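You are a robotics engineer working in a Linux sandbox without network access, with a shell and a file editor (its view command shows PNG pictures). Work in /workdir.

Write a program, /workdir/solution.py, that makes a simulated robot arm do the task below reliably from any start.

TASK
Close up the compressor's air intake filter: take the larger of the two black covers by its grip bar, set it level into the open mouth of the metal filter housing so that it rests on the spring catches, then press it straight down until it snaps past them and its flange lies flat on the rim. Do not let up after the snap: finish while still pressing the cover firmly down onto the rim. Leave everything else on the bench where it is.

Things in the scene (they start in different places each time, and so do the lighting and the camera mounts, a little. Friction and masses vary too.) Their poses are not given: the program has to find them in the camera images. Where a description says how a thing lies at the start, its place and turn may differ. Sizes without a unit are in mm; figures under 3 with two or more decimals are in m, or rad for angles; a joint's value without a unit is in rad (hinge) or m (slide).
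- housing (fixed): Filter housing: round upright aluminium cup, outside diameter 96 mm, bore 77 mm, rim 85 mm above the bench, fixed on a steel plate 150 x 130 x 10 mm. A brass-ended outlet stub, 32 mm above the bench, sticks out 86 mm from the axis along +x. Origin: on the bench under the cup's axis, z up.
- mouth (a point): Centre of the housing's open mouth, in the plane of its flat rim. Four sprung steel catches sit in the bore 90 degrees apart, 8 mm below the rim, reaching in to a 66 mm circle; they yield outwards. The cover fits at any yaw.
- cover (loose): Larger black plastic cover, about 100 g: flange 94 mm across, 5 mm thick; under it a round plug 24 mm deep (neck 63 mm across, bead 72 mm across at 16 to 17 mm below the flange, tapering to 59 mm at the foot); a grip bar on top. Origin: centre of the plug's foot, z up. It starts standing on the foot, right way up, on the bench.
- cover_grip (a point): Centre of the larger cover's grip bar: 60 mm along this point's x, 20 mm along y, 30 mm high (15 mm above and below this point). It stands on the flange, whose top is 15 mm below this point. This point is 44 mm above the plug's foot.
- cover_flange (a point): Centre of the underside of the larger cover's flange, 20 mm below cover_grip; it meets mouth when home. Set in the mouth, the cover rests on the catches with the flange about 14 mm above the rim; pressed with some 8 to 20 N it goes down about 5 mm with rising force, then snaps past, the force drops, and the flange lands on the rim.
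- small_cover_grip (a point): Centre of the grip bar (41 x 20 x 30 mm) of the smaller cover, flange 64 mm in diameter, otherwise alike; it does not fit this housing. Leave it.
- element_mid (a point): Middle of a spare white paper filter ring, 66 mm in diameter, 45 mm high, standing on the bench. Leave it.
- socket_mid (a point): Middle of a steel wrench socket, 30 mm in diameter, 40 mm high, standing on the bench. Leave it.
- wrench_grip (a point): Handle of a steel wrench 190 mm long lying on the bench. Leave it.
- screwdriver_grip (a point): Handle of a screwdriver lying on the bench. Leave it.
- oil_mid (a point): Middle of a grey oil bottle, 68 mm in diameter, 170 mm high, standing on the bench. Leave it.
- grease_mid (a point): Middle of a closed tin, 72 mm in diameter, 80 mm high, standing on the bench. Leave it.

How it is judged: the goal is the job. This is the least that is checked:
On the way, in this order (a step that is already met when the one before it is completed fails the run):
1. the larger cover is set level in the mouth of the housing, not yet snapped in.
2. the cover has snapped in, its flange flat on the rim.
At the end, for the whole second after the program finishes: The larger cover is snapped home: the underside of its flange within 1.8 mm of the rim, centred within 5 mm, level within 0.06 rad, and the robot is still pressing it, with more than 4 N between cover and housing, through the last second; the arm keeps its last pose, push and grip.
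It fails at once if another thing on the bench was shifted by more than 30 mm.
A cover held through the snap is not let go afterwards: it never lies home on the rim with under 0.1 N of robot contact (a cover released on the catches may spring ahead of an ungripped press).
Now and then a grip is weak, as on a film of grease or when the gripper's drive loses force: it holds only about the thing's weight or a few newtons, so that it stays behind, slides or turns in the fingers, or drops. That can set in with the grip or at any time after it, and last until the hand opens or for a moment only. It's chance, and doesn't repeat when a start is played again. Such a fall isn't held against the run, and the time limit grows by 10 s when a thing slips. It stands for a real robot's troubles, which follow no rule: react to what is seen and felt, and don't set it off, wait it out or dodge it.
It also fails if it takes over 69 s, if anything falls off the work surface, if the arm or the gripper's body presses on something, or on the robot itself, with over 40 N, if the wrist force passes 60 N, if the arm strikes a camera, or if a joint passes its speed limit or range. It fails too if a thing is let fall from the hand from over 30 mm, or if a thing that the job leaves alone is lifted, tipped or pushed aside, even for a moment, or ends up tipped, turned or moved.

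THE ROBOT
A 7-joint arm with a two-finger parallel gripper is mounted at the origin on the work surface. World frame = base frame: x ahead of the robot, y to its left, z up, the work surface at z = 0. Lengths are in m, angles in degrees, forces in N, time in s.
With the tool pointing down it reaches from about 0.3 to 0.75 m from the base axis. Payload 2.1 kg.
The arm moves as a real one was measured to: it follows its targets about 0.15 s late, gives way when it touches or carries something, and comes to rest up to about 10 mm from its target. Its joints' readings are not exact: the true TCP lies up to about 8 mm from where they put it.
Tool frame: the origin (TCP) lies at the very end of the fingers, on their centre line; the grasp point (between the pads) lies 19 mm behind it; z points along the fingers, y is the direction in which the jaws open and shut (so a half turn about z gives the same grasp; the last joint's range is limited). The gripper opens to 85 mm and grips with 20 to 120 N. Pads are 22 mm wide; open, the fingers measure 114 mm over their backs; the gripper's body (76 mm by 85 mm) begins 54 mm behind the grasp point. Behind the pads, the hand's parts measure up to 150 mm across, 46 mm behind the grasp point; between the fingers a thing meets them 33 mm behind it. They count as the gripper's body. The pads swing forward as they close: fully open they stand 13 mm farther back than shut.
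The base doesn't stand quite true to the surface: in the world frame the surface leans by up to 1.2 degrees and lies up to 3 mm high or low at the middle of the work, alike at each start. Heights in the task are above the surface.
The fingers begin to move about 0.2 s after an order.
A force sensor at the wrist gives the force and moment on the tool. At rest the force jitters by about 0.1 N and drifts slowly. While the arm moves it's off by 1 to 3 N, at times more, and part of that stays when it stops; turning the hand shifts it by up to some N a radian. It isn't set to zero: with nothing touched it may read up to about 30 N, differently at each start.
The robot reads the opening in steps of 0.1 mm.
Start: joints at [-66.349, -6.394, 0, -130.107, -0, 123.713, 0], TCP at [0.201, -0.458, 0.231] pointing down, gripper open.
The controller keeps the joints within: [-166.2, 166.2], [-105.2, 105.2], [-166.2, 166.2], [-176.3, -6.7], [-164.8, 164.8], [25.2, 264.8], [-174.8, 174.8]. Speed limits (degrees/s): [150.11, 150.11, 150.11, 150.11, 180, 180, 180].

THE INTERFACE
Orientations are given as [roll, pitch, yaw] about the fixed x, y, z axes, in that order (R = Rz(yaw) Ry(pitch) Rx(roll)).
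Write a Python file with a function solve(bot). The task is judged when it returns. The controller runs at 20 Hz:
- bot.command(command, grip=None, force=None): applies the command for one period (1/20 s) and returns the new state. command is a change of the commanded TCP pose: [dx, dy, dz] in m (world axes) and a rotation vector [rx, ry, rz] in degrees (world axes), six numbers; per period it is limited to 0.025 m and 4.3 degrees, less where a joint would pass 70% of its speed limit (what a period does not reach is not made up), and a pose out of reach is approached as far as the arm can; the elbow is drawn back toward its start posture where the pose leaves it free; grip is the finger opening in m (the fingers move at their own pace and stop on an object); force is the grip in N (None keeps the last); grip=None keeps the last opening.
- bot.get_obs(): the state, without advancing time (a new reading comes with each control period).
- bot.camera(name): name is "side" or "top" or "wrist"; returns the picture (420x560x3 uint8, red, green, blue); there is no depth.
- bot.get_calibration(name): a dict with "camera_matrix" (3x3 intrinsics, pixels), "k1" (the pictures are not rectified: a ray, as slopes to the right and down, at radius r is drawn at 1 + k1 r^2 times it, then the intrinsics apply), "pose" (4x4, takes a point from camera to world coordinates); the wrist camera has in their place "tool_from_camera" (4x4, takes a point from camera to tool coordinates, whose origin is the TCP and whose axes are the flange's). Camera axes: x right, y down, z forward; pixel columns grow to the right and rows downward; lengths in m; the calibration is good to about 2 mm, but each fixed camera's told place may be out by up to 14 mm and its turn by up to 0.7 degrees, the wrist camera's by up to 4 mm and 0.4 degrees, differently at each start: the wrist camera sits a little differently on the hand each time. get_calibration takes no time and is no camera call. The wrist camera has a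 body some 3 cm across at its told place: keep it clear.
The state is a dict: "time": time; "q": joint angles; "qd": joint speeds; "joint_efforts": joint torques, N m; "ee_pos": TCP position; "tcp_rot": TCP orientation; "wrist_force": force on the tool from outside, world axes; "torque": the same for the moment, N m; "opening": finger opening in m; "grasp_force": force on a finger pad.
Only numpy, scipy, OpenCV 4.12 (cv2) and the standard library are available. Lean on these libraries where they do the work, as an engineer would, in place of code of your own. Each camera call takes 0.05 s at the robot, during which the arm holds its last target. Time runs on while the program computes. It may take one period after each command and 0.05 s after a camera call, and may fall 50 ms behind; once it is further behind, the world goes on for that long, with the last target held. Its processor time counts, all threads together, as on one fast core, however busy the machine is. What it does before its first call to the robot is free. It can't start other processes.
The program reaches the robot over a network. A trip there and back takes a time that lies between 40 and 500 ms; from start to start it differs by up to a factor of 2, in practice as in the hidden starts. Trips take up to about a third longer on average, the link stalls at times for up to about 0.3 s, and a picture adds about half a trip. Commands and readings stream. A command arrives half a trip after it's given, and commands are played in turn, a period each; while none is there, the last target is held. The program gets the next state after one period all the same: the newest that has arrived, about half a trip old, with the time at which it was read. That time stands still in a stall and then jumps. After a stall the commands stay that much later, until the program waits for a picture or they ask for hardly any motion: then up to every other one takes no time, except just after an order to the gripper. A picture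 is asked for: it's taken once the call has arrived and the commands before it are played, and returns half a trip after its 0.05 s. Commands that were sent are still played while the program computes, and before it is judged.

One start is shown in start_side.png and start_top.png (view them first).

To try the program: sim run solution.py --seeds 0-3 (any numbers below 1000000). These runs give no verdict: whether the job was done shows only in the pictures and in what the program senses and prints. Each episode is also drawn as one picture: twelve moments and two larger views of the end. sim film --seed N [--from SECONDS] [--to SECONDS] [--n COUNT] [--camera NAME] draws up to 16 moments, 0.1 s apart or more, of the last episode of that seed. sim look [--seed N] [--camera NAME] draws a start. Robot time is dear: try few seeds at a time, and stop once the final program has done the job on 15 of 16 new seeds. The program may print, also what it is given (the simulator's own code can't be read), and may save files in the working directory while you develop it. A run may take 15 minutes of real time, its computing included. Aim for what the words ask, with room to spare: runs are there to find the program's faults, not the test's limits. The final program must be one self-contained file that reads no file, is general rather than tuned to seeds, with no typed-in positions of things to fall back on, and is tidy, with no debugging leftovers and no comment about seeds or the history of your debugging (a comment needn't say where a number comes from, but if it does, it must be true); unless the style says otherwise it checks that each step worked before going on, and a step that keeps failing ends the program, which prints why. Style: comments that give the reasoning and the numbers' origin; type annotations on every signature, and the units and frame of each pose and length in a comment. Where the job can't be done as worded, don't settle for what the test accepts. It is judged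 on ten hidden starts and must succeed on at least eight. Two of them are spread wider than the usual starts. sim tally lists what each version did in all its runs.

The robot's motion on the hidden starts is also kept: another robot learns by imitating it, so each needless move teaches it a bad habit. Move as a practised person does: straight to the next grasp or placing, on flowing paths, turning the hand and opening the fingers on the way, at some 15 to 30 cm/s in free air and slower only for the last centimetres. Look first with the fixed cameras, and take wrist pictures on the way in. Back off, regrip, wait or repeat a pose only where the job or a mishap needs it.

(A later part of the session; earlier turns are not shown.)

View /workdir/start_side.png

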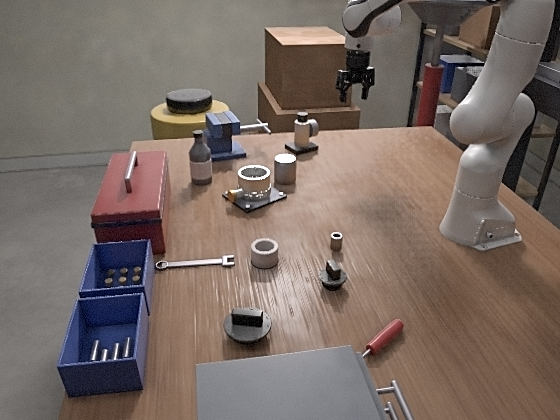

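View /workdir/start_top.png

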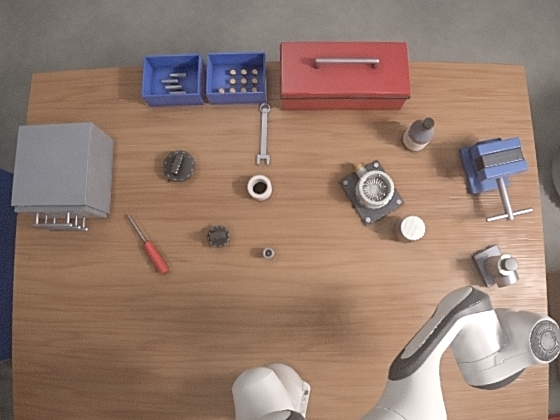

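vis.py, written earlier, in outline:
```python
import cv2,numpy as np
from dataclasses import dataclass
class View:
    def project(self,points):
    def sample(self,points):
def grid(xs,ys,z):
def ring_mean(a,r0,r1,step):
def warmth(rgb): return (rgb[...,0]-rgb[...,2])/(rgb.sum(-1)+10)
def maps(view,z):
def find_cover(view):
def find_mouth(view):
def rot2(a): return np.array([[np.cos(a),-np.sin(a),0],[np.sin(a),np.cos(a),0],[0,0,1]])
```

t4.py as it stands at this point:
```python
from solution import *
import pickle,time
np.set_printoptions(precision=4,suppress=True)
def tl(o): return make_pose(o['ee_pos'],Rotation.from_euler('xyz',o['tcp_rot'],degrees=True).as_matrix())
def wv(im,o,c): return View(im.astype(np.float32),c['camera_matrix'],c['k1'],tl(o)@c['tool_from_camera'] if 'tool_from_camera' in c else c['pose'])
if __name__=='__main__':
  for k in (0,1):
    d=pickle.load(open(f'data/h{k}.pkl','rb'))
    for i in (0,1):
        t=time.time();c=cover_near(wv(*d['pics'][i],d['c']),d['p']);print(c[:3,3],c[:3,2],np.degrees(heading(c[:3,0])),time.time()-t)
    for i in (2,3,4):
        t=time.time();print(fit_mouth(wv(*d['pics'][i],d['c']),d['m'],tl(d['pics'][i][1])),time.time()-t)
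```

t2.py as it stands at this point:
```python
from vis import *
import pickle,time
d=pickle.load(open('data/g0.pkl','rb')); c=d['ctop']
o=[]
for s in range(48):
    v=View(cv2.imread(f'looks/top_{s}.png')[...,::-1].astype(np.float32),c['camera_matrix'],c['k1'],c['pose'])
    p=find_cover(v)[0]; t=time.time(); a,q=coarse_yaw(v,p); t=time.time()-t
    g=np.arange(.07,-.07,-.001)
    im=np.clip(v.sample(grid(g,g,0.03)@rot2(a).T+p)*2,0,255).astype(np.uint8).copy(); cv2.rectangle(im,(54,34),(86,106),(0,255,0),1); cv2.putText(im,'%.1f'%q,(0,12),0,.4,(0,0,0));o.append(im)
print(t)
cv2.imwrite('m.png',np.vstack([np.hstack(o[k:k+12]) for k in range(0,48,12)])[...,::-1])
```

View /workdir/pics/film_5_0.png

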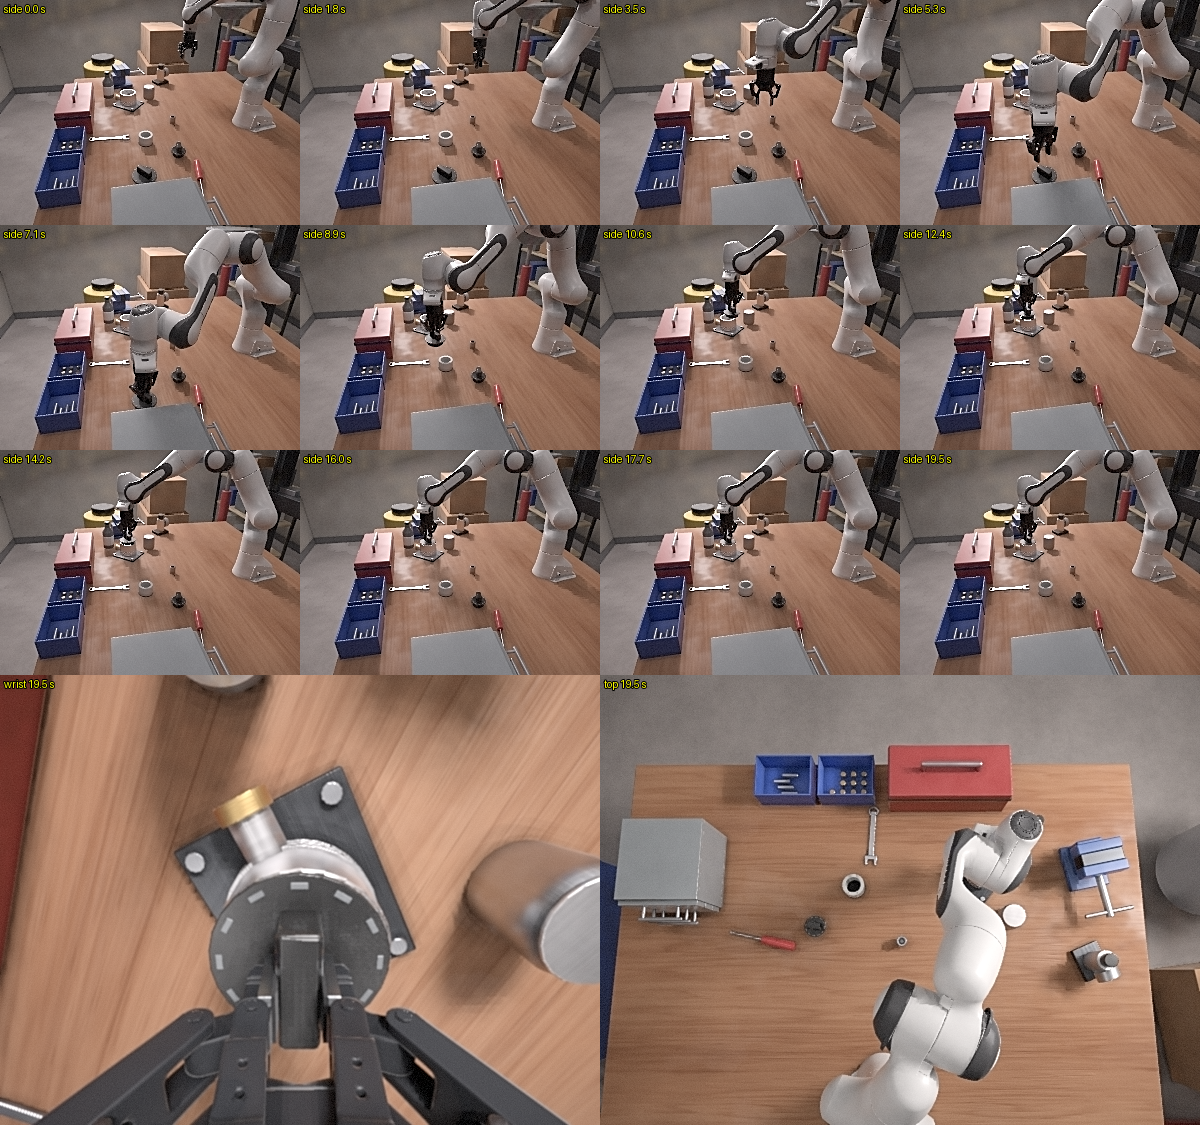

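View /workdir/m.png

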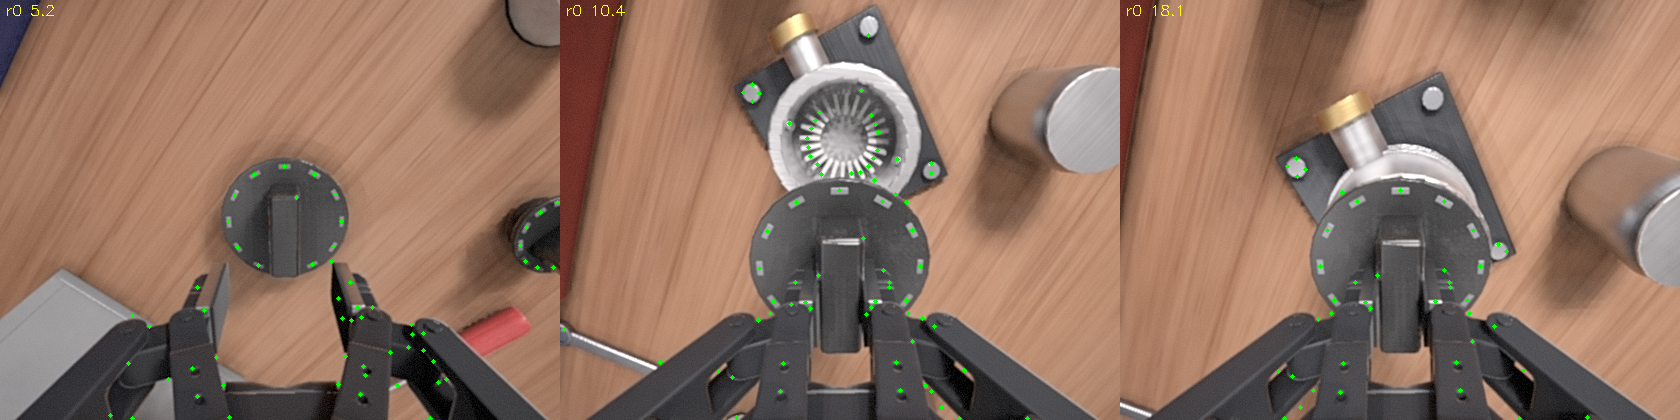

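```bash
cd /workdir; cat > solution.py <<'E'
"""Close the intake filter: pick the large cover, set it in the housing and press it home.

The top camera finds both parts to a few cm. A wrist picture on the way in places the cover. A
second one shows the held cover and the housing's rim together, so that errors of the camera
mount and of the joint readings largely cancel. Seating and pressing go by wrist force.

Conventions, unless a comment says otherwise:
- Units are m, rad, N and s. Points are in the world frame (the robot's base, z up).
- A pose is a 4x4 matrix from a part's own frame to the world.
- The cover's frame sits at the centre of the flange's top face, x along the grip bar, z up.
- A waypoint is [x, y, z, roll, pitch, yaw] of the TCP; roll = pitch = 0 points straight down.
"""
from collections import deque
from dataclasses import dataclass, replace
from itertools import permutations
from typing import Any, Callable, Iterator, Optional

import cv2
import numpy as np
from scipy.optimize import least_squares
from scipy.spatial import cKDTree
from scipy.spatial.transform import Rotation

Array = np.ndarray
UP = np.array([0.0, 0.0, 1.0])
PERIOD = 0.05  # s, the controller's 20 Hz

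# Part sizes in m, from the task description.
FLANGE_RADIUS = 0.047
FLANGE_THICKNESS = 0.005
FLANGE_TOP = 0.029  # above the plug's foot
BAR_WIDTH = 0.020
BAR_HEIGHT = 0.030
RIM_RADIUS = 0.048
RIM_HEIGHT = 0.085  # above the bench
SEAT_GAP = 0.014  # from rim to flange while the cover rests on the catches

# The flange's 12 light ticks (m, cover frame), measured in wrist pictures; one lies along the bar.
TICK_ANGLES = np.radians(np.arange(0, 360, 30))
TICKS = 0.042 * np.stack([np.cos(TICK_ANGLES), np.sin(TICK_ANGLES), np.zeros(12)], -1)

OPENING = 0.050  # m: 15 mm spare on each side of the bar, yet the fingers stay over the flange
GRIP_FORCE = 80.0  # N, so that the pads carry the press by friction
TIP_GAP = 0.006  # m from flange to fingertips: more than the wrist camera's 4 mm mount error
CRUISE_SPEED = 0.28  # m/s in free air
APPROACH_SPEED = 0.15  # m/s on the short legs after a wrist picture
ENTRY_SPEED = 0.025  # m/s into the mouth and through the snap
TURN_RATE = np.radians(75)  # rad/s, under the controller's 86 degrees/s
WRIST_RANGE = np.radians(145)  # hand's yaw against the arm's bearing; the last joint ends at 174.8
SEAT_FORCE = 4.0  # N, half the weakest snap (8 N)
HOLD_FORCE = 22.0  # N, kept on the rim at the end
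SNAP_FORCE = 35.0  # N at most: well over the stiffest snap (20 N), under the 40 N limit
ATTEMPTS = 4


class StepFailed(Exception):
    """A step did not work and retrying will not help; the message says why."""


class CoverLost(Exception):
    """The cover is not in the hand and must be found and gripped again."""

    def __init__(self, why: str, place: Array) -> None:
        super().__init__(why)
        self.place = place  # world point over or at which the cover was last held


# ------------------------------------------------------------------------------------ geometry

def make_pose(position: Array, rotation: Array) -> Array:
    """4x4 pose from a position (m) and a 3x3 rotation."""
    pose = np.eye(4)
    pose[:3, :3], pose[:3, 3] = rotation, position
    return pose


def transform(pose: Array, points: Array) -> Array:
    """Points (..., 3) taken from the pose's own frame to its parent frame."""
    return points @ pose[:3, :3].T + pose[:3, 3]


def about_z(angle: float) -> Array:
    """3x3 rotation about z."""
    return Rotation.from_euler("z", angle).as_matrix()


def heading(vector: Array) -> float:
    """Direction of a vector seen from above."""
    return float(np.arctan2(vector[1], vector[0]))


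def tilt(pose: Array) -> float:
    """Angle between a pose's z axis and that of its parent frame."""
    return float(np.arccos(np.clip(pose[2, 2], -1, 1)))


def nearest(angle: float, reference: float, period: float = 2 * np.pi) -> float:
    """The angle, shifted by whole periods to lie closest to the reference."""
    return reference + (angle - reference + period / 2) % period - period / 2


def span(half: float, step: float) -> Array:
    """Evenly spaced values from -half to half."""
    return np.arange(-round(half / step), round(half / step) + 1) * step


def plane(half_x: float, half_y: float, step: float) -> Array:
    """Grid (rows, columns, 3) of points in the plane z = 0, centred on the origin."""
    x, y = np.meshgrid(span(half_x, step), span(half_y, step), indexing="ij")
    return np.stack([x, y, np.zeros_like(x)], -1)


@dataclass
class View:
    """A picture with the camera model that took it."""

    image: Array  # float32, RGB or one channel
    matrix: Array  # intrinsics, pixels
    k1: float
    pose: Array  # camera to world

    def project(self, points: Array) -> Array:
        """Pixels (..., 2) of world points (..., 3)."""
        local = (points - self.pose[:3, 3]) @ self.pose[:3, :3]
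        slope = local[..., :2] / local[..., 2:]
        slope = slope * (1 + self.k1 * (slope ** 2).sum(-1, keepdims=True))
        return slope * np.diag(self.matrix)[:2] + self.matrix[:2, 2]

    def sample(self, points: Array) -> Array:
        """Image values at a grid (rows, columns, 3) of world points."""
        pixels = self.project(points).astype(np.float32)
        return cv2.remap(self.image, pixels, None, cv2.INTER_LINEAR, borderMode=cv2.BORDER_REPLICATE)


# ---------------------------------------------------------------------------------- top camera

MAP_STEP = 0.0025  # m, about one pixel of the top camera on the bench


def bench_map(view: View, height: float) -> tuple[Array, Array, Array]:
    """World grid at a height over the arm's reach, its greyness (0 to 1) and its brightness.

    Both are relative to the wood, which fills most of the map, so the lighting drops out.
    """
    points = plane(0.30, 0.55, MAP_STEP) + [0.52, 0.0, height]
    rgb = view.sample(points)
    warmth = (rgb[..., 0] - rgb[..., 2]) / (rgb.sum(-1) + 10)
    grey = np.clip((0.8 - np.abs(warmth / np.median(warmth))) / 0.4, 0, 1)
    light = rgb.mean(-1)
    return points, grey, light / np.median(light)


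def ring_mean(values: Array, inner: float, outer: float) -> Array:
    """Mean of a bench map over a ring (radii in m) around each of its points."""
    radius = np.linalg.norm(plane(outer, outer, MAP_STEP), axis=-1)
    kernel = ((radius >= inner) & (radius <= outer)).astype(np.float32)
    return cv2.filter2D(values, -1, kernel / kernel.sum(), borderType=cv2.BORDER_REPLICATE)


def spot_cover(view: View) -> Optional[Array]:
    """World centre of the large cover: black out to its flange's radius, with wood around."""
    points, grey, light = bench_map(view, FLANGE_TOP)
    black = grey * np.clip((1.15 - light) / 0.3, 0, 1)
    filled = np.minimum(ring_mean(black, 0, 0.034), ring_mean(black, 0.034, 0.045))
    score = filled - ring_mean(grey, 0.050, 0.060)
    # In sample pictures the cover scored over 0.65 and everything else under 0.35.
    return points.reshape(-1, 3)[score.argmax()] if score.max() > 0.42 else None


def spot_mouth(view: View) -> Optional[Array]:
    """World centre of the housing's mouth: a bright ring of the rim's size on a dark plate."""
    points, grey, light = bench_map(view, RIM_HEIGHT)
    light = np.minimum(light, 1.6)  # glints must not outvote the ring
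    contrast = ring_mean(light * grey, 0.039, 0.047) - ring_mean(light, 0.052, 0.062)
    score = contrast * ring_mean(grey, 0, 0.060)
    # In sample pictures the housing scored about 0.6 or more and everything else under 0.25.
    return points.reshape(-1, 3)[score.argmax()] if score.max() > 0.3 else None


def spot_bar(view: View, centre: Array) -> float:
    """World yaw of the grip bar, whose top is lighter than the strips on both sides of it."""
    step = 0.002
    patch = plane(0.032, 0.020, step) + BAR_HEIGHT * UP  # leaves the bar 4 mm of play each way
    on_top = np.abs(span(0.016, step)) < BAR_WIDTH / 2 - step / 2
    beside = np.abs(span(0.016, step)) > BAR_WIDTH / 2 + step / 2
    kernel = np.tile(on_top / on_top.sum() - beside / beside.sum(), (29, 1)).astype(np.float32)

    def contrast(yaw: float) -> float:
        light = view.sample(centre + patch @ about_z(yaw).T).mean(-1)
        return cv2.matchTemplate(light, kernel, cv2.TM_CCORR).max()

    return float(max(np.radians(np.arange(0, 180, 3)), key=contrast))


# -------------------------------------------------------------------------------- wrist camera

def light_marks(view: View) -> Array:
    """Pixel centres (n, 2) of small light blobs on a dark ground: the ticks and some clutter."""
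    light = cv2.GaussianBlur(view.image.mean(-1), (0, 0), 0.8)
    # 11 pixels is wider than a tick at its closest, in the hand.
    ground = cv2.morphologyEx(light, cv2.MORPH_OPEN, np.ones((11, 11), np.uint8))
    lift = light - ground
    peak = cv2.dilate(lift, np.ones((7, 7), np.uint8))
    mask = (lift > 0.5 * peak) & (peak > 0.2 * ground + 8) & (ground < 160)
    _, _, stats, centres = cv2.connectedComponentsWithStats(mask.astype(np.uint8), connectivity=4)
    area, size = stats[:, cv2.CC_STAT_AREA], stats[:, 2:4].max(1)
    return centres[(area >= 12) & (size <= 22) & (area > 0.2 * size ** 2)]


def tick_runs(marks: cKDTree) -> Iterator[Array]:
    """Runs (4, 2) of marks that could be four ticks in a row, anticlockwise on the flange."""
    # Any affine image of a regular 12-gon obeys d = a + (1 + 2 cos 30)(c - b).
    stride = 1 + 2 * np.cos(TICK_ANGLES[1])
    for b in marks.data:
        around = marks.data[marks.query_ball_point(b, 56)]  # pixels; held ticks are up to 48 apart
        index = np.array(list(permutations(range(len(around)), 2)), int).reshape(-1, 2)
        before, after = b - around[index[:, 0]], around[index[:, 1]] - b
        turn = np.angle((before[:, 0] + 1j * before[:, 1]) * (after[:, 0] - 1j * after[:, 1]))
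        first, second = np.linalg.norm(before, axis=1), np.linalg.norm(after, axis=1)
        even = (np.minimum(first, second) > 14) & (np.abs(first - second) < 0.2 * (first + second))
        for k in np.flatnonzero(even & (turn > 0.25) & (turn < 0.9)):
            distance, fourth = marks.query(b - before[k] + stride * after[k])
            if distance < 0.15 * second[k]:
                yield np.array([b - before[k], b, b + after[k], marks.data[fourth]])


def fit_cover(view: View) -> Optional[Array]:
    """Pose of the large cover from its ticks, in or out of the hand; its yaw only modulo 30 degrees."""
    found = light_marks(view)
    if len(found) < 6:
        return None
    marks = cKDTree(found)
    lens = (view.matrix, np.array([view.k1, 0.0, 0.0, 0.0]))
    best, best_score = None, 0.0
    for run in tick_runs(marks):
        _, turns, shifts, _ = cv2.solvePnPGeneric(TICKS[:4], run, *lens, flags=cv2.SOLVEPNP_IPPE)
        for turn, shift in zip(turns, shifts):
            # Each round takes in more ticks and narrows the gate (pixels).
            for gate in (6.0, 5.0, 3.0, 1.2):
                pixels = cv2.projectPoints(TICKS, turn, shift, *lens)[0][:, 0]
                distance, index = marks.query(np.nan_to_num(pixels))
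                seen = distance < gate
                if seen.sum() < 4:
                    break
                turn, shift = cv2.solvePnPRefineLM(TICKS[seen], found[index[seen]], *lens, turn, shift)
            if seen.sum() < 6:
                continue
            pose = view.pose @ make_pose(shift[:, 0], cv2.Rodrigues(turn)[0])
            score = (1 - distance[seen] / 2).sum()
            # The small cover's ticks and the filter's pleats fit too, but only far below the bench.
            if 0.005 < pose[2, 3] < 0.25 and tilt(pose) < 1.1 and score > best_score:
                best, best_score = pose, score
    return best


def align_to_bar(view: View, cover: Array) -> Array:
    """The cover's pose turned to the tick along which the bar's long edges show most sharply."""
    patch = plane(0.026, 0.014, 0.0005) + BAR_HEIGHT * UP

    def sharpness(pose: Array) -> float:
        profile = view.sample(transform(pose, patch)).mean((0, 2))
        return float((np.diff(profile) ** 2).sum())

    return max((cover @ make_pose(np.zeros(3), about_z(a)) for a in TICK_ANGLES[:6]), key=sharpness)


def fit_mouth(view: View, guess: Array, held: Array) -> Optional[Array]:
    """World centre of the mouth, from the part of the rim that the held cover (a pose) leaves free."""
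    angles = np.radians(np.arange(0, 360, 4))
    spokes = np.stack([np.cos(angles), np.sin(angles), np.zeros_like(angles)], -1)
    outline = view.project(transform(held, spokes * (FLANGE_RADIUS + 0.004)))
    blocked = np.zeros(view.image.shape[:2], np.float32)
    cv2.fillConvexPoly(blocked, outline.round().astype(np.int32), 1.0)
    blocked[int(outline[:, 1].mean()):] = 1  # the fingers fill the picture below the cover
    hidden = replace(view, image=blocked)
    # The weakest colour channel sets white metal off from both wood and brass.
    light = replace(view, image=cv2.GaussianBlur(view.image.min(-1), (0, 0), 0.8))

    # Coarse: the centre at which the rim (radii 38.5 to 48 mm) is lighter than both its sides.
    centres = guess + plane(0.030, 0.030, 0.002).reshape(-1, 1, 3)
    inside, rim, outside = (light.sample(centres + spokes[::2] * r) for r in (0.035, 0.043, 0.052))
    contrast = np.clip(rim - outside, -40, 40) + np.clip(rim - inside, -25, 25)
    visible = hidden.sample(centres + spokes[::2] * 0.043) == 0
    centre = centres[(contrast * visible).sum(1).argmax(), 0]

    # Fine: a circle through the rim's outer edge. Its known radius gives the height.
    eye = view.pose[:3, 3]
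    for reach in (0.004, 0.002):
        offsets = span(reach, 0.00025)
        probes = centre + spokes[:, None] * (RIM_RADIUS + offsets)[:, None]
        fall = -np.gradient(light.sample(probes), axis=1)
        edge = fall.argmax(1)
        good = (hidden.sample(probes).max(1) == 0) & (fall.max(1) > 2)
        good &= (edge > 0) & (edge < len(offsets) - 1)
        if good.sum() < 25:
            return None
        rays = probes[good, edge[good]] - eye

        def misfit(trial: Array) -> Array:
            on_plane = eye + rays * ((trial[2] - eye[2]) / rays[:, 2:])
            return np.linalg.norm(on_plane - trial, axis=1) - RIM_RADIUS

        fit = least_squares(misfit, centre, loss="cauchy", f_scale=0.0004, x_scale=0.001, max_nfev=15)
        centre = fit.x
    # Accept it if 30 spokes, a third of the circle, agree and the height is plausible.
    agreed = (np.abs(fit.fun) < 0.0008).sum()
    return centre if agreed >= 30 and abs(centre[2] - RIM_HEIGHT) < 0.025 else None


# -------------------------------------------------------------------------------------- motion

def attitude(waypoint: Array) -> Rotation:
    """Tool-to-world rotation of a waypoint."""
    return Rotation.from_euler("xyz", waypoint[3:] + [np.pi, 0, 0])


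def as_waypoint(tool: Array, yaw: float) -> Array:
    """Waypoint of a tool pose, its yaw unwrapped to lie near the given one."""
    angles = Rotation.from_matrix(tool[:3, :3]).as_euler("xyz")
    return np.r_[tool[:3, 3], nearest(angles[0] - np.pi, 0), angles[1], nearest(angles[2], yaw)]


def curve(start: Array, goal: Array, leave: Array, arrive: Array, speed: float,
          end_speed: float = 0.0) -> Iterator[Array]:
    """Waypoints, one a period, on a cubic Bezier curve with eased speed; the hand turns on the way.

    leave and arrive are the world offsets (m) of the control points from start and goal.
    """
    u = np.linspace(0, 1, 200)[:, None]
    a, b = start[:3], goal[:3]
    points = ((1 - u) ** 3 * a + 3 * u * (1 - u) ** 2 * (a + leave)
              + 3 * u ** 2 * (1 - u) * (b + arrive) + u ** 3 * b)
    length = np.r_[0, np.cumsum(np.linalg.norm(np.diff(points, axis=0), axis=1))]
    ramp = 0.3 + 1.3 * speed  # s; the soft arm strays sideways if it is accelerated hard
    duration = ramp + max(length[-1] / speed, np.abs(goal - start)[3:].max() / TURN_RATE, ramp)
    times = np.arange(PERIOD / 2, duration, PERIOD)
    pace = np.sin(np.pi / 2 * np.clip(np.minimum(times, duration - times) / ramp, 0, 1)) ** 2
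    pace = np.where(times > duration / 2, np.maximum(pace, end_speed / speed), pace)
    for share in np.cumsum(pace) / pace.sum():
        position = [np.interp(share * length[-1], length, axis) for axis in points.T]
        yield np.r_[position, start[3:] + share * (goal - start)[3:]]


class Arm:
    """Streams waypoints to the robot and trims out the error that joint friction leaves."""

    TRIM_LIMIT = np.array([0.010] * 3 + [0.04] * 3)  # m and rad; the arm rests up to 10 mm off

    def __init__(self, bot: Any) -> None:
        self.bot = bot
        self.state = bot.get_obs()
        self.wanted = as_waypoint(self.tool(), 0.0)  # where the hand should be
        self.sent = self.wanted  # the controller's target: wanted plus trim
        self.trim = np.zeros(6)
        # Readings trail commands by up to about 0.6 s: the network trip and the arm's own lag.
        self.recent = deque([self.wanted], maxlen=12)
        self.grip = OPENING  # ordered finger opening
        self.tare = np.zeros(3)  # wrist force with nothing touched, world axes

    def tool(self) -> Array:
        """Pose of the TCP, as last read."""
        rotation = Rotation.from_euler("xyz", self.state["tcp_rot"], degrees=True)
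        return make_pose(self.state["ee_pos"], rotation.as_matrix())

    def push(self) -> float:
        """Force with which the hand presses down."""
        return float((self.state["wrist_force"] - self.tare)[2])

    def holding(self) -> bool:
        """Whether the closed fingers stand at the bar's width."""
        return abs(self.state["opening"] - BAR_WIDTH) < 0.005

    def step(self, wanted: Array, trim: bool = False) -> None:
        """Command a waypoint for one period."""
        self.wanted = wanted
        self.recent.append(wanted)
        if trim:
            # Only a reading outside the range of the recent waypoints is an error and not just lag.
            measured = as_waypoint(self.tool(), wanted[5])
            error = np.clip(measured, np.min(self.recent, 0), np.max(self.recent, 0)) - measured
            # 6 % a period keeps the loop stable at that lag.
            change = 0.06 * np.clip(error, -self.TRIM_LIMIT / 2, self.TRIM_LIMIT / 2)
            self.trim = np.clip(self.trim + change, -self.TRIM_LIMIT, self.TRIM_LIMIT)
        target = wanted + self.trim
        turn = (attitude(target) * attitude(self.sent).inv()).as_rotvec(degrees=True)
        self.state = self.bot.command(np.r_[(target - self.sent)[:3], turn], grip=self.grip, force=GRIP_FORCE)
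        self.sent = target

    def lower(self, speed: float, trim: bool = False) -> None:
        """Move the target straight down for one period, at a speed in m/s."""
        self.step(self.wanted - np.r_[speed * PERIOD * UP, 0, 0, 0], trim)

    def wait(self, seconds: float, done: Callable[[], bool] = lambda: False, trim: bool = False) -> bool:
        """Hold the waypoint until done() or the time is up; returns done()."""
        for _ in range(round(seconds / PERIOD)):
            if done():
                break
            self.step(self.wanted, trim)
        return done()

    def travel(self, goal: Array, leave: Array, arrive: Array, abort: Callable[[], bool] = lambda: False) -> bool:
        """Cruise to a waypoint along curve(); brakes and returns False if abort() comes true."""
        for waypoint in curve(self.wanted, goal, leave, arrive, CRUISE_SPEED):
            stride = waypoint - self.wanted
            self.trim *= 0.95  # friction errors are local, so the old trim fades
            self.step(waypoint)
            if abort():
                for share in (0.8, 0.6, 0.4, 0.2):
                    self.step(self.wanted + share * stride)
                return False
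        self.wait(0.15)  # the arm's lag: a picture must match the pose that is read with it
        return True

    def picture(self, name: str) -> View:
        """A picture from the named camera, with that camera's pose."""
        image = self.bot.camera(name).astype(np.float32)
        self.state = self.bot.get_obs()
        self.recent.extend([self.wanted] * self.recent.maxlen)  # the arm has caught up meanwhile
        calibration = self.bot.get_calibration(name)
        pose = self.tool() @ calibration["tool_from_camera"] if name == "wrist" else calibration["pose"]
        return View(image, np.asarray(calibration["camera_matrix"]), calibration["k1"], np.asarray(pose))


# ------------------------------------------------------------------------------------- the job

def within_wrist_range(yaw: float, place: Array) -> float:
    """The yaw closest to the given one that the last joint allows at a world point."""
    return float(np.clip(yaw, heading(place) - WRIST_RANGE, heading(place) + WRIST_RANGE))


def rim_gap(cover: Array, mouth: Array) -> float:
    """Height of the flange's underside over the rim, for a cover pose and the mouth's world point."""
    return float(cover[2, 3] - FLANGE_THICKNESS - mouth[2])


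def in_mouth(cover: Array, mouth: Array) -> bool:
    """Whether a cover pose is centred and level in the mouth, on the catches or lower."""
    centred = np.linalg.norm((cover[:3, 3] - mouth)[:2]) < 0.007
    return bool(centred and tilt(cover) < 0.1 and rim_gap(cover, mouth) < SEAT_GAP + 0.004)


def look_at_cover(arm: Arm) -> Optional[Array]:
    """Pose of the cover in a fresh wrist picture."""
    view = arm.picture("wrist")
    cover = fit_cover(view)
    return None if cover is None else align_to_bar(view, cover)


def reach_for_cover(arm: Arm, top: View, spot: Array) -> Optional[Array]:
    """Fly over the cover that the top view shows at a world point; returns its pose from there."""
    # Of the two ways round, take the one that needs less turning on the carry to the right.
    yaw = nearest(spot_bar(top, spot), heading(spot) + np.radians(25), np.pi)
    hover = np.r_[spot + (BAR_HEIGHT + 0.05) * UP, 0, 0, yaw]
    # Stay high and come down late, clear of the housing; bow away from the robot's base.
    third = (hover - arm.wanted)[:3] * [1, 1, 0] / 3
    arm.travel(hover, third + [0.05, 0, 0], 0.07 * UP - third)
    return look_at_cover(arm)


def find_again(arm: Arm, place: Array, start: Array) -> Array:
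    """Pose of a cover lost at a world point. From the start waypoint the arm hides nothing."""
    arm.grip = OPENING
    # High enough to clear a cover that stands on the rim.
    over = np.r_[place[:2], RIM_HEIGHT + 0.11, 0, 0, within_wrist_range(arm.wanted[5], place)]
    rise = max(over[2] - arm.wanted[2], 0.0) * UP
    arm.travel(over, rise, np.zeros(3))
    cover = look_at_cover(arm)
    if cover is None:
        arm.travel(start, 0.05 * UP, np.zeros(3))
        top = arm.picture("top")
        spot = spot_cover(top)
        cover = None if spot is None else reach_for_cover(arm, top, spot)
    if cover is None:
        raise StepFailed("the cover is nowhere to be seen the right way up")
    return cover


def grip_cover(arm: Arm, cover: Array) -> None:
    """Come down over the bar of the cover at the given pose and close on it."""
    if tilt(cover) > np.radians(35):
        raise StepFailed("the cover has tipped too far to be gripped from above")
    yaw = nearest(heading(cover[:3, 0]), arm.wanted[5], np.pi)
    if within_wrist_range(yaw, cover[:3, 3]) != yaw:
        yaw = nearest(yaw, heading(cover[:3, 3]), np.pi)
    # A tilt of a few degrees is the bench's lean and fitting noise; more is a cover lying askew.
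    axis = cover[:3, 2] if tilt(cover) > 0.07 else UP
    rotation = Rotation.align_vectors(axis, UP)[0] * attitude(np.r_[np.zeros(5), yaw])
    goal = as_waypoint(make_pose(cover[:3, 3] + TIP_GAP * axis, rotation.as_matrix()), yaw)

    arm.tare = arm.state["wrist_force"]
    way = (goal - arm.wanted)[:3]
    # Sideways first, so that the fingers pass the bar on a straight line.
    for waypoint in curve(arm.wanted, goal, way * [0.7, 0.7, 0.2], 0.75 * abs(way[2]) * axis, APPROACH_SPEED):
        arm.step(waypoint, trim=True)
        if arm.push() > 12:
            raise CoverLost("the fingers struck something on the way down", cover[:3, 3])
    # The last 18 mm are covered while the reading travels and the fingers get going.
    if not arm.wait(1.2, lambda: np.linalg.norm(arm.state["ee_pos"] - goal[:3]) < 0.018, trim=True):
        raise CoverLost("the fingers did not get down beside the bar", cover[:3, 3])
    arm.grip = 0.0
    if not arm.wait(2.0, lambda: arm.holding() and arm.state["grasp_force"] > GRIP_FORCE / 4, trim=True):
        raise CoverLost("no firm grip on the bar", cover[:3, 3])


def carry_to_housing(arm: Arm, mouth: Array) -> tuple[Array, Array]:
    """Carry the cover to just short of the mouth (a rough world point) and look at both.

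    Returns the mouth's measured world point and the cover's pose in the tool frame.
    """
    back = arm.wanted[:3] - mouth
    yaw = arm.wanted[5]
    if np.linalg.norm(back[:2]) > 0.12:
        # The camera is on the tool's -x side: turn just enough that it leads the way.
        trailing = nearest(heading(back), yaw)
        yaw = np.clip(yaw, trailing - np.radians(40), trailing + np.radians(40))
    yaw = within_wrist_range(yaw, mouth)
    # From 50 mm short the camera sees the rim past the flange, with none of the cup's outer wall
    # beside it. The plug's foot is then 40 mm over the rim. The second offset is a retry.
    for short in (0.050, 0.075):
        look = np.r_[mouth + about_z(yaw) @ [short, 0, 0.075], 0, 0, yaw]
        way = (look - arm.wanted)[:3]
        # Straight up first, past the cover's neighbours on the bench.
        if not arm.travel(look, 1.15 * max(way[2], 0.0) * UP, way * [-0.4, -0.4, 0], lambda: not arm.holding()):
            raise CoverLost("the cover slipped out on the way", arm.state["ee_pos"])
        view = arm.picture("wrist")
        if not arm.holding():
            raise CoverLost("the cover slipped out by the housing", arm.state["ee_pos"])
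        held = fit_cover(view)
        measured = None if held is None else fit_mouth(view, mouth, held)
        if measured is not None:
            return measured, np.linalg.inv(arm.tool()) @ held
    raise StepFailed("the wrist camera cannot make out the held cover and the housing's rim")


def set_in_mouth(arm: Arm, mouth: Array, in_hand: Array) -> bool:
    """Set the cover (pose in the tool frame) on the catches; returns whether it got there."""
    arm.tare = arm.state["wrist_force"]
    rotation = attitude(np.r_[np.zeros(5), arm.wanted[5]])
    axis = rotation.apply(in_hand[:3, 2])
    if axis[2] < np.cos(0.035):  # the cover has turned in the fingers: lean the hand to level it
        rotation = Rotation.align_vectors(UP, axis)[0] * rotation
    # The plug's foot is 5 mm over the rim when the cover is 15 mm over its seat.
    entry = mouth + (SEAT_GAP + FLANGE_THICKNESS + 0.015) * UP - rotation.apply(in_hand[:3, 3])
    goal = as_waypoint(make_pose(entry, rotation.as_matrix()), arm.wanted[5])

    def check_held() -> None:
        if not arm.holding():
            raise CoverLost("the cover slipped out over the housing", mouth)

    way = (goal - arm.wanted)[:3]
    for waypoint in curve(arm.wanted, goal, way * [0.7, 0.7, 0], 0.025 * UP, APPROACH_SPEED, ENTRY_SPEED):
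        arm.step(waypoint, trim=True)
        check_held()
    # The arm yields about 1 mm per N, so the plug's taper centres it with a few newtons. Ease
    # off at the expected seat: the force reading comes late and must not run on into the snap.
    for _ in range(round(4.0 / PERIOD)):
        force = arm.push()
        seated = in_mouth(arm.tool() @ in_hand, mouth)
        if force > (SEAT_FORCE / 2 if seated else 2 * SEAT_FORCE):
            return seated
        above_seat = arm.wanted[2] > entry[2] - 0.017
        arm.lower(ENTRY_SPEED if above_seat else ENTRY_SPEED / 3, trim=above_seat and force < 1)
        check_held()
    return False


def press_home(arm: Arm, mouth: Array) -> None:
    """Press the seated cover through the snap and leave the arm pressing it onto the rim."""
    seat_height = arm.state["ee_pos"][2]
    # Fingers that slide down the bar feel like a snap, so a picture decides; if it shows a gap,
    # the second round presses with full force.
    for hold_force in (HOLD_FORCE, SNAP_FORCE):
        steady = 0
        for _ in range(round(6.0 / PERIOD)):
            # The catches let go after about 5 of the 14 mm.
            snapped = seat_height - arm.state["ee_pos"][2] > 0.009
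            missing = (hold_force if snapped else SNAP_FORCE) - arm.push()
            # Never upwards. 1.3 mm/s per N settles with little overshoot at the readings' lag.
            arm.lower(np.clip(0.0013 * missing, 0, ENTRY_SPEED))
            steady = steady + 1 if missing < 4 else 0
            if steady >= 4:
                break
        cover = fit_cover(arm.picture("wrist"))
        # The camera is good to a few mm, and an unsnapped cover stands at least 9 mm high.
        home = snapped if cover is None else rim_gap(cover, mouth) < 0.005 and in_mouth(cover, mouth)
        if home and arm.push() > HOLD_FORCE / 2:
            print(f"The cover is home and pressed with {arm.push():.0f} N.")
            return
    raise StepFailed(f"the cover is not home at {arm.push():.0f} N")


def fit_held_cover(arm: Arm, mouth: Array) -> bool:
    """Carry the gripped cover over, seat it and press it home; returns whether it seated.

    The mouth's world point is refined in place.
    """
    mouth[:], in_hand = carry_to_housing(arm, mouth)
    if not set_in_mouth(arm, mouth, in_hand):
        # Either it caught on the rim, or it is in and has moved in the fingers.
        cover = fit_cover(arm.picture("wrist"))
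        if cover is None or not in_mouth(cover, mouth):
            return False
        in_hand = np.linalg.inv(arm.tool()) @ cover
    if np.pi - tilt(in_hand) > 0.15:
        raise CoverLost("the grip is too crooked to press with", mouth)
    press_home(arm, mouth)
    return True


def close_filter(arm: Arm) -> None:
    """The whole job, with a fresh try after a slip or a missed seat."""
    start = arm.wanted
    top = arm.picture("top")
    spot, mouth = spot_cover(top), spot_mouth(top)
    if spot is None or mouth is None:
        raise StepFailed("the top camera does not show both the large cover and the housing")
    cover = reach_for_cover(arm, top, spot)
    if cover is None:
        cover = find_again(arm, spot, start)
    # The top camera's error at the cover is much the same at the housing.
    mouth[:2] += np.clip((cover[:3, 3] - spot)[:2], -0.03, 0.03)

    for tries_left in reversed(range(ATTEMPTS)):
        try:
            if arm.grip > 0:
                grip_cover(arm, cover)
                if in_mouth(cover, mouth):
                    press_home(arm, mouth)
                    return
            if fit_held_cover(arm, mouth):
                return
            print("The cover did not seat.")
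        except CoverLost as lost:
            print(f"Mishap: {lost}.")
            if tries_left:
                cover = find_again(arm, lost.place, start)
    raise StepFailed(f"no success in {ATTEMPTS} tries")


def solve(bot: Any) -> None:
    """Entry point."""
    try:
        close_filter(Arm(bot))
    except StepFailed as failure:
        print(f"Stopped: {failure}.")
E
cat > t5.py <<'E'
from t4 import *
import sys
for k in (0,1):
    d=pickle.load(open(f'data/h{k}.pkl','rb'))
    for i in range(5):
        v=wv(*d['pics'][i],d['c']);t=time.time();c=fit_cover(v)
        if c is None: print(None,time.time()-t); continue
        c=align_to_bar(v,c);print(c[:3,3],c[:3,2],np.degrees(heading(c[:3,0])),time.time()-t)
d=pickle.load(open(f'data/r0.pkl','rb'))
for n,im,o,cal,_ in d['pics'][1:]:
    v=wv(im,o,cal);t=time.time();c=fit_cover(v);c=align_to_bar(v,c);print(c[:3,3],c[:3,2],np.degrees(heading(c[:3,0])),time.time()-t)
d=pickle.load(open('data/g0.pkl','rb')); c=d['ctop']
import vis
for s in range(48):
    v=View(cv2.imread(f'looks/top_{s}.png')[...,::-1].astype(np.float32),c['camera_matrix'],c['k1'],c['pose'])
    p=spot_cover(v);m=spot_mouth(v); e=np.degrees(nearest(spot_bar(v,p)-vis.coarse_yaw(v,p)[0],0,np.pi))
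    if abs(e)>3.5 or np.linalg.norm(p-vis.find_cover(v)[0])>.003 or np.linalg.norm(m-vis.find_mouth(v)[0])>.003: print(s,e,p,m)
E
python3 t5.py
```

```text
[0.613  0.3143 0.0279] [-0.0173  0.0214  0.9996] 128.57176301788905 0.07065105438232422
[0.6119 0.315  0.0279] [-0.0015  0.0222  0.9998] 128.54452905342163 0.05005025863647461
[ 0.6103 -0.3281  0.0395] [ 0.5151 -0.04    0.8562] 132.73788188151147 0.07410931587219238
None 0.0785987377166748
None 0.05761384963989258
[0.6518 0.084  0.0315] [-0.0078  0.018   0.9998] -112.97967342481247 0.043370723724365234
[0.6509 0.0862 0.0314] [-0.0118  0.0137  0.9998] 66.4697400596209 0.04250812530517578
None 0.03873085975646973
None 0.027083396911621094
[0.6563 0.0991 0.0176] [-0.0761  0.021   0.9969] -25.279739705755574 0.04641294479370117
[0.6056 0.3204 0.0291] [-0.0082  0.0069  0.9999] -51.09344325512272 0.043999671936035156
[ 0.5817 -0.2474  0.1475] [-0.029   0.0157  0.9995] -66.19910879717752 0.06282830238342285
[ 0.6013 -0.3001  0.0979] [0.0023 0.0125 0.9999] 114.40763122621311 0.0323333740234375
```

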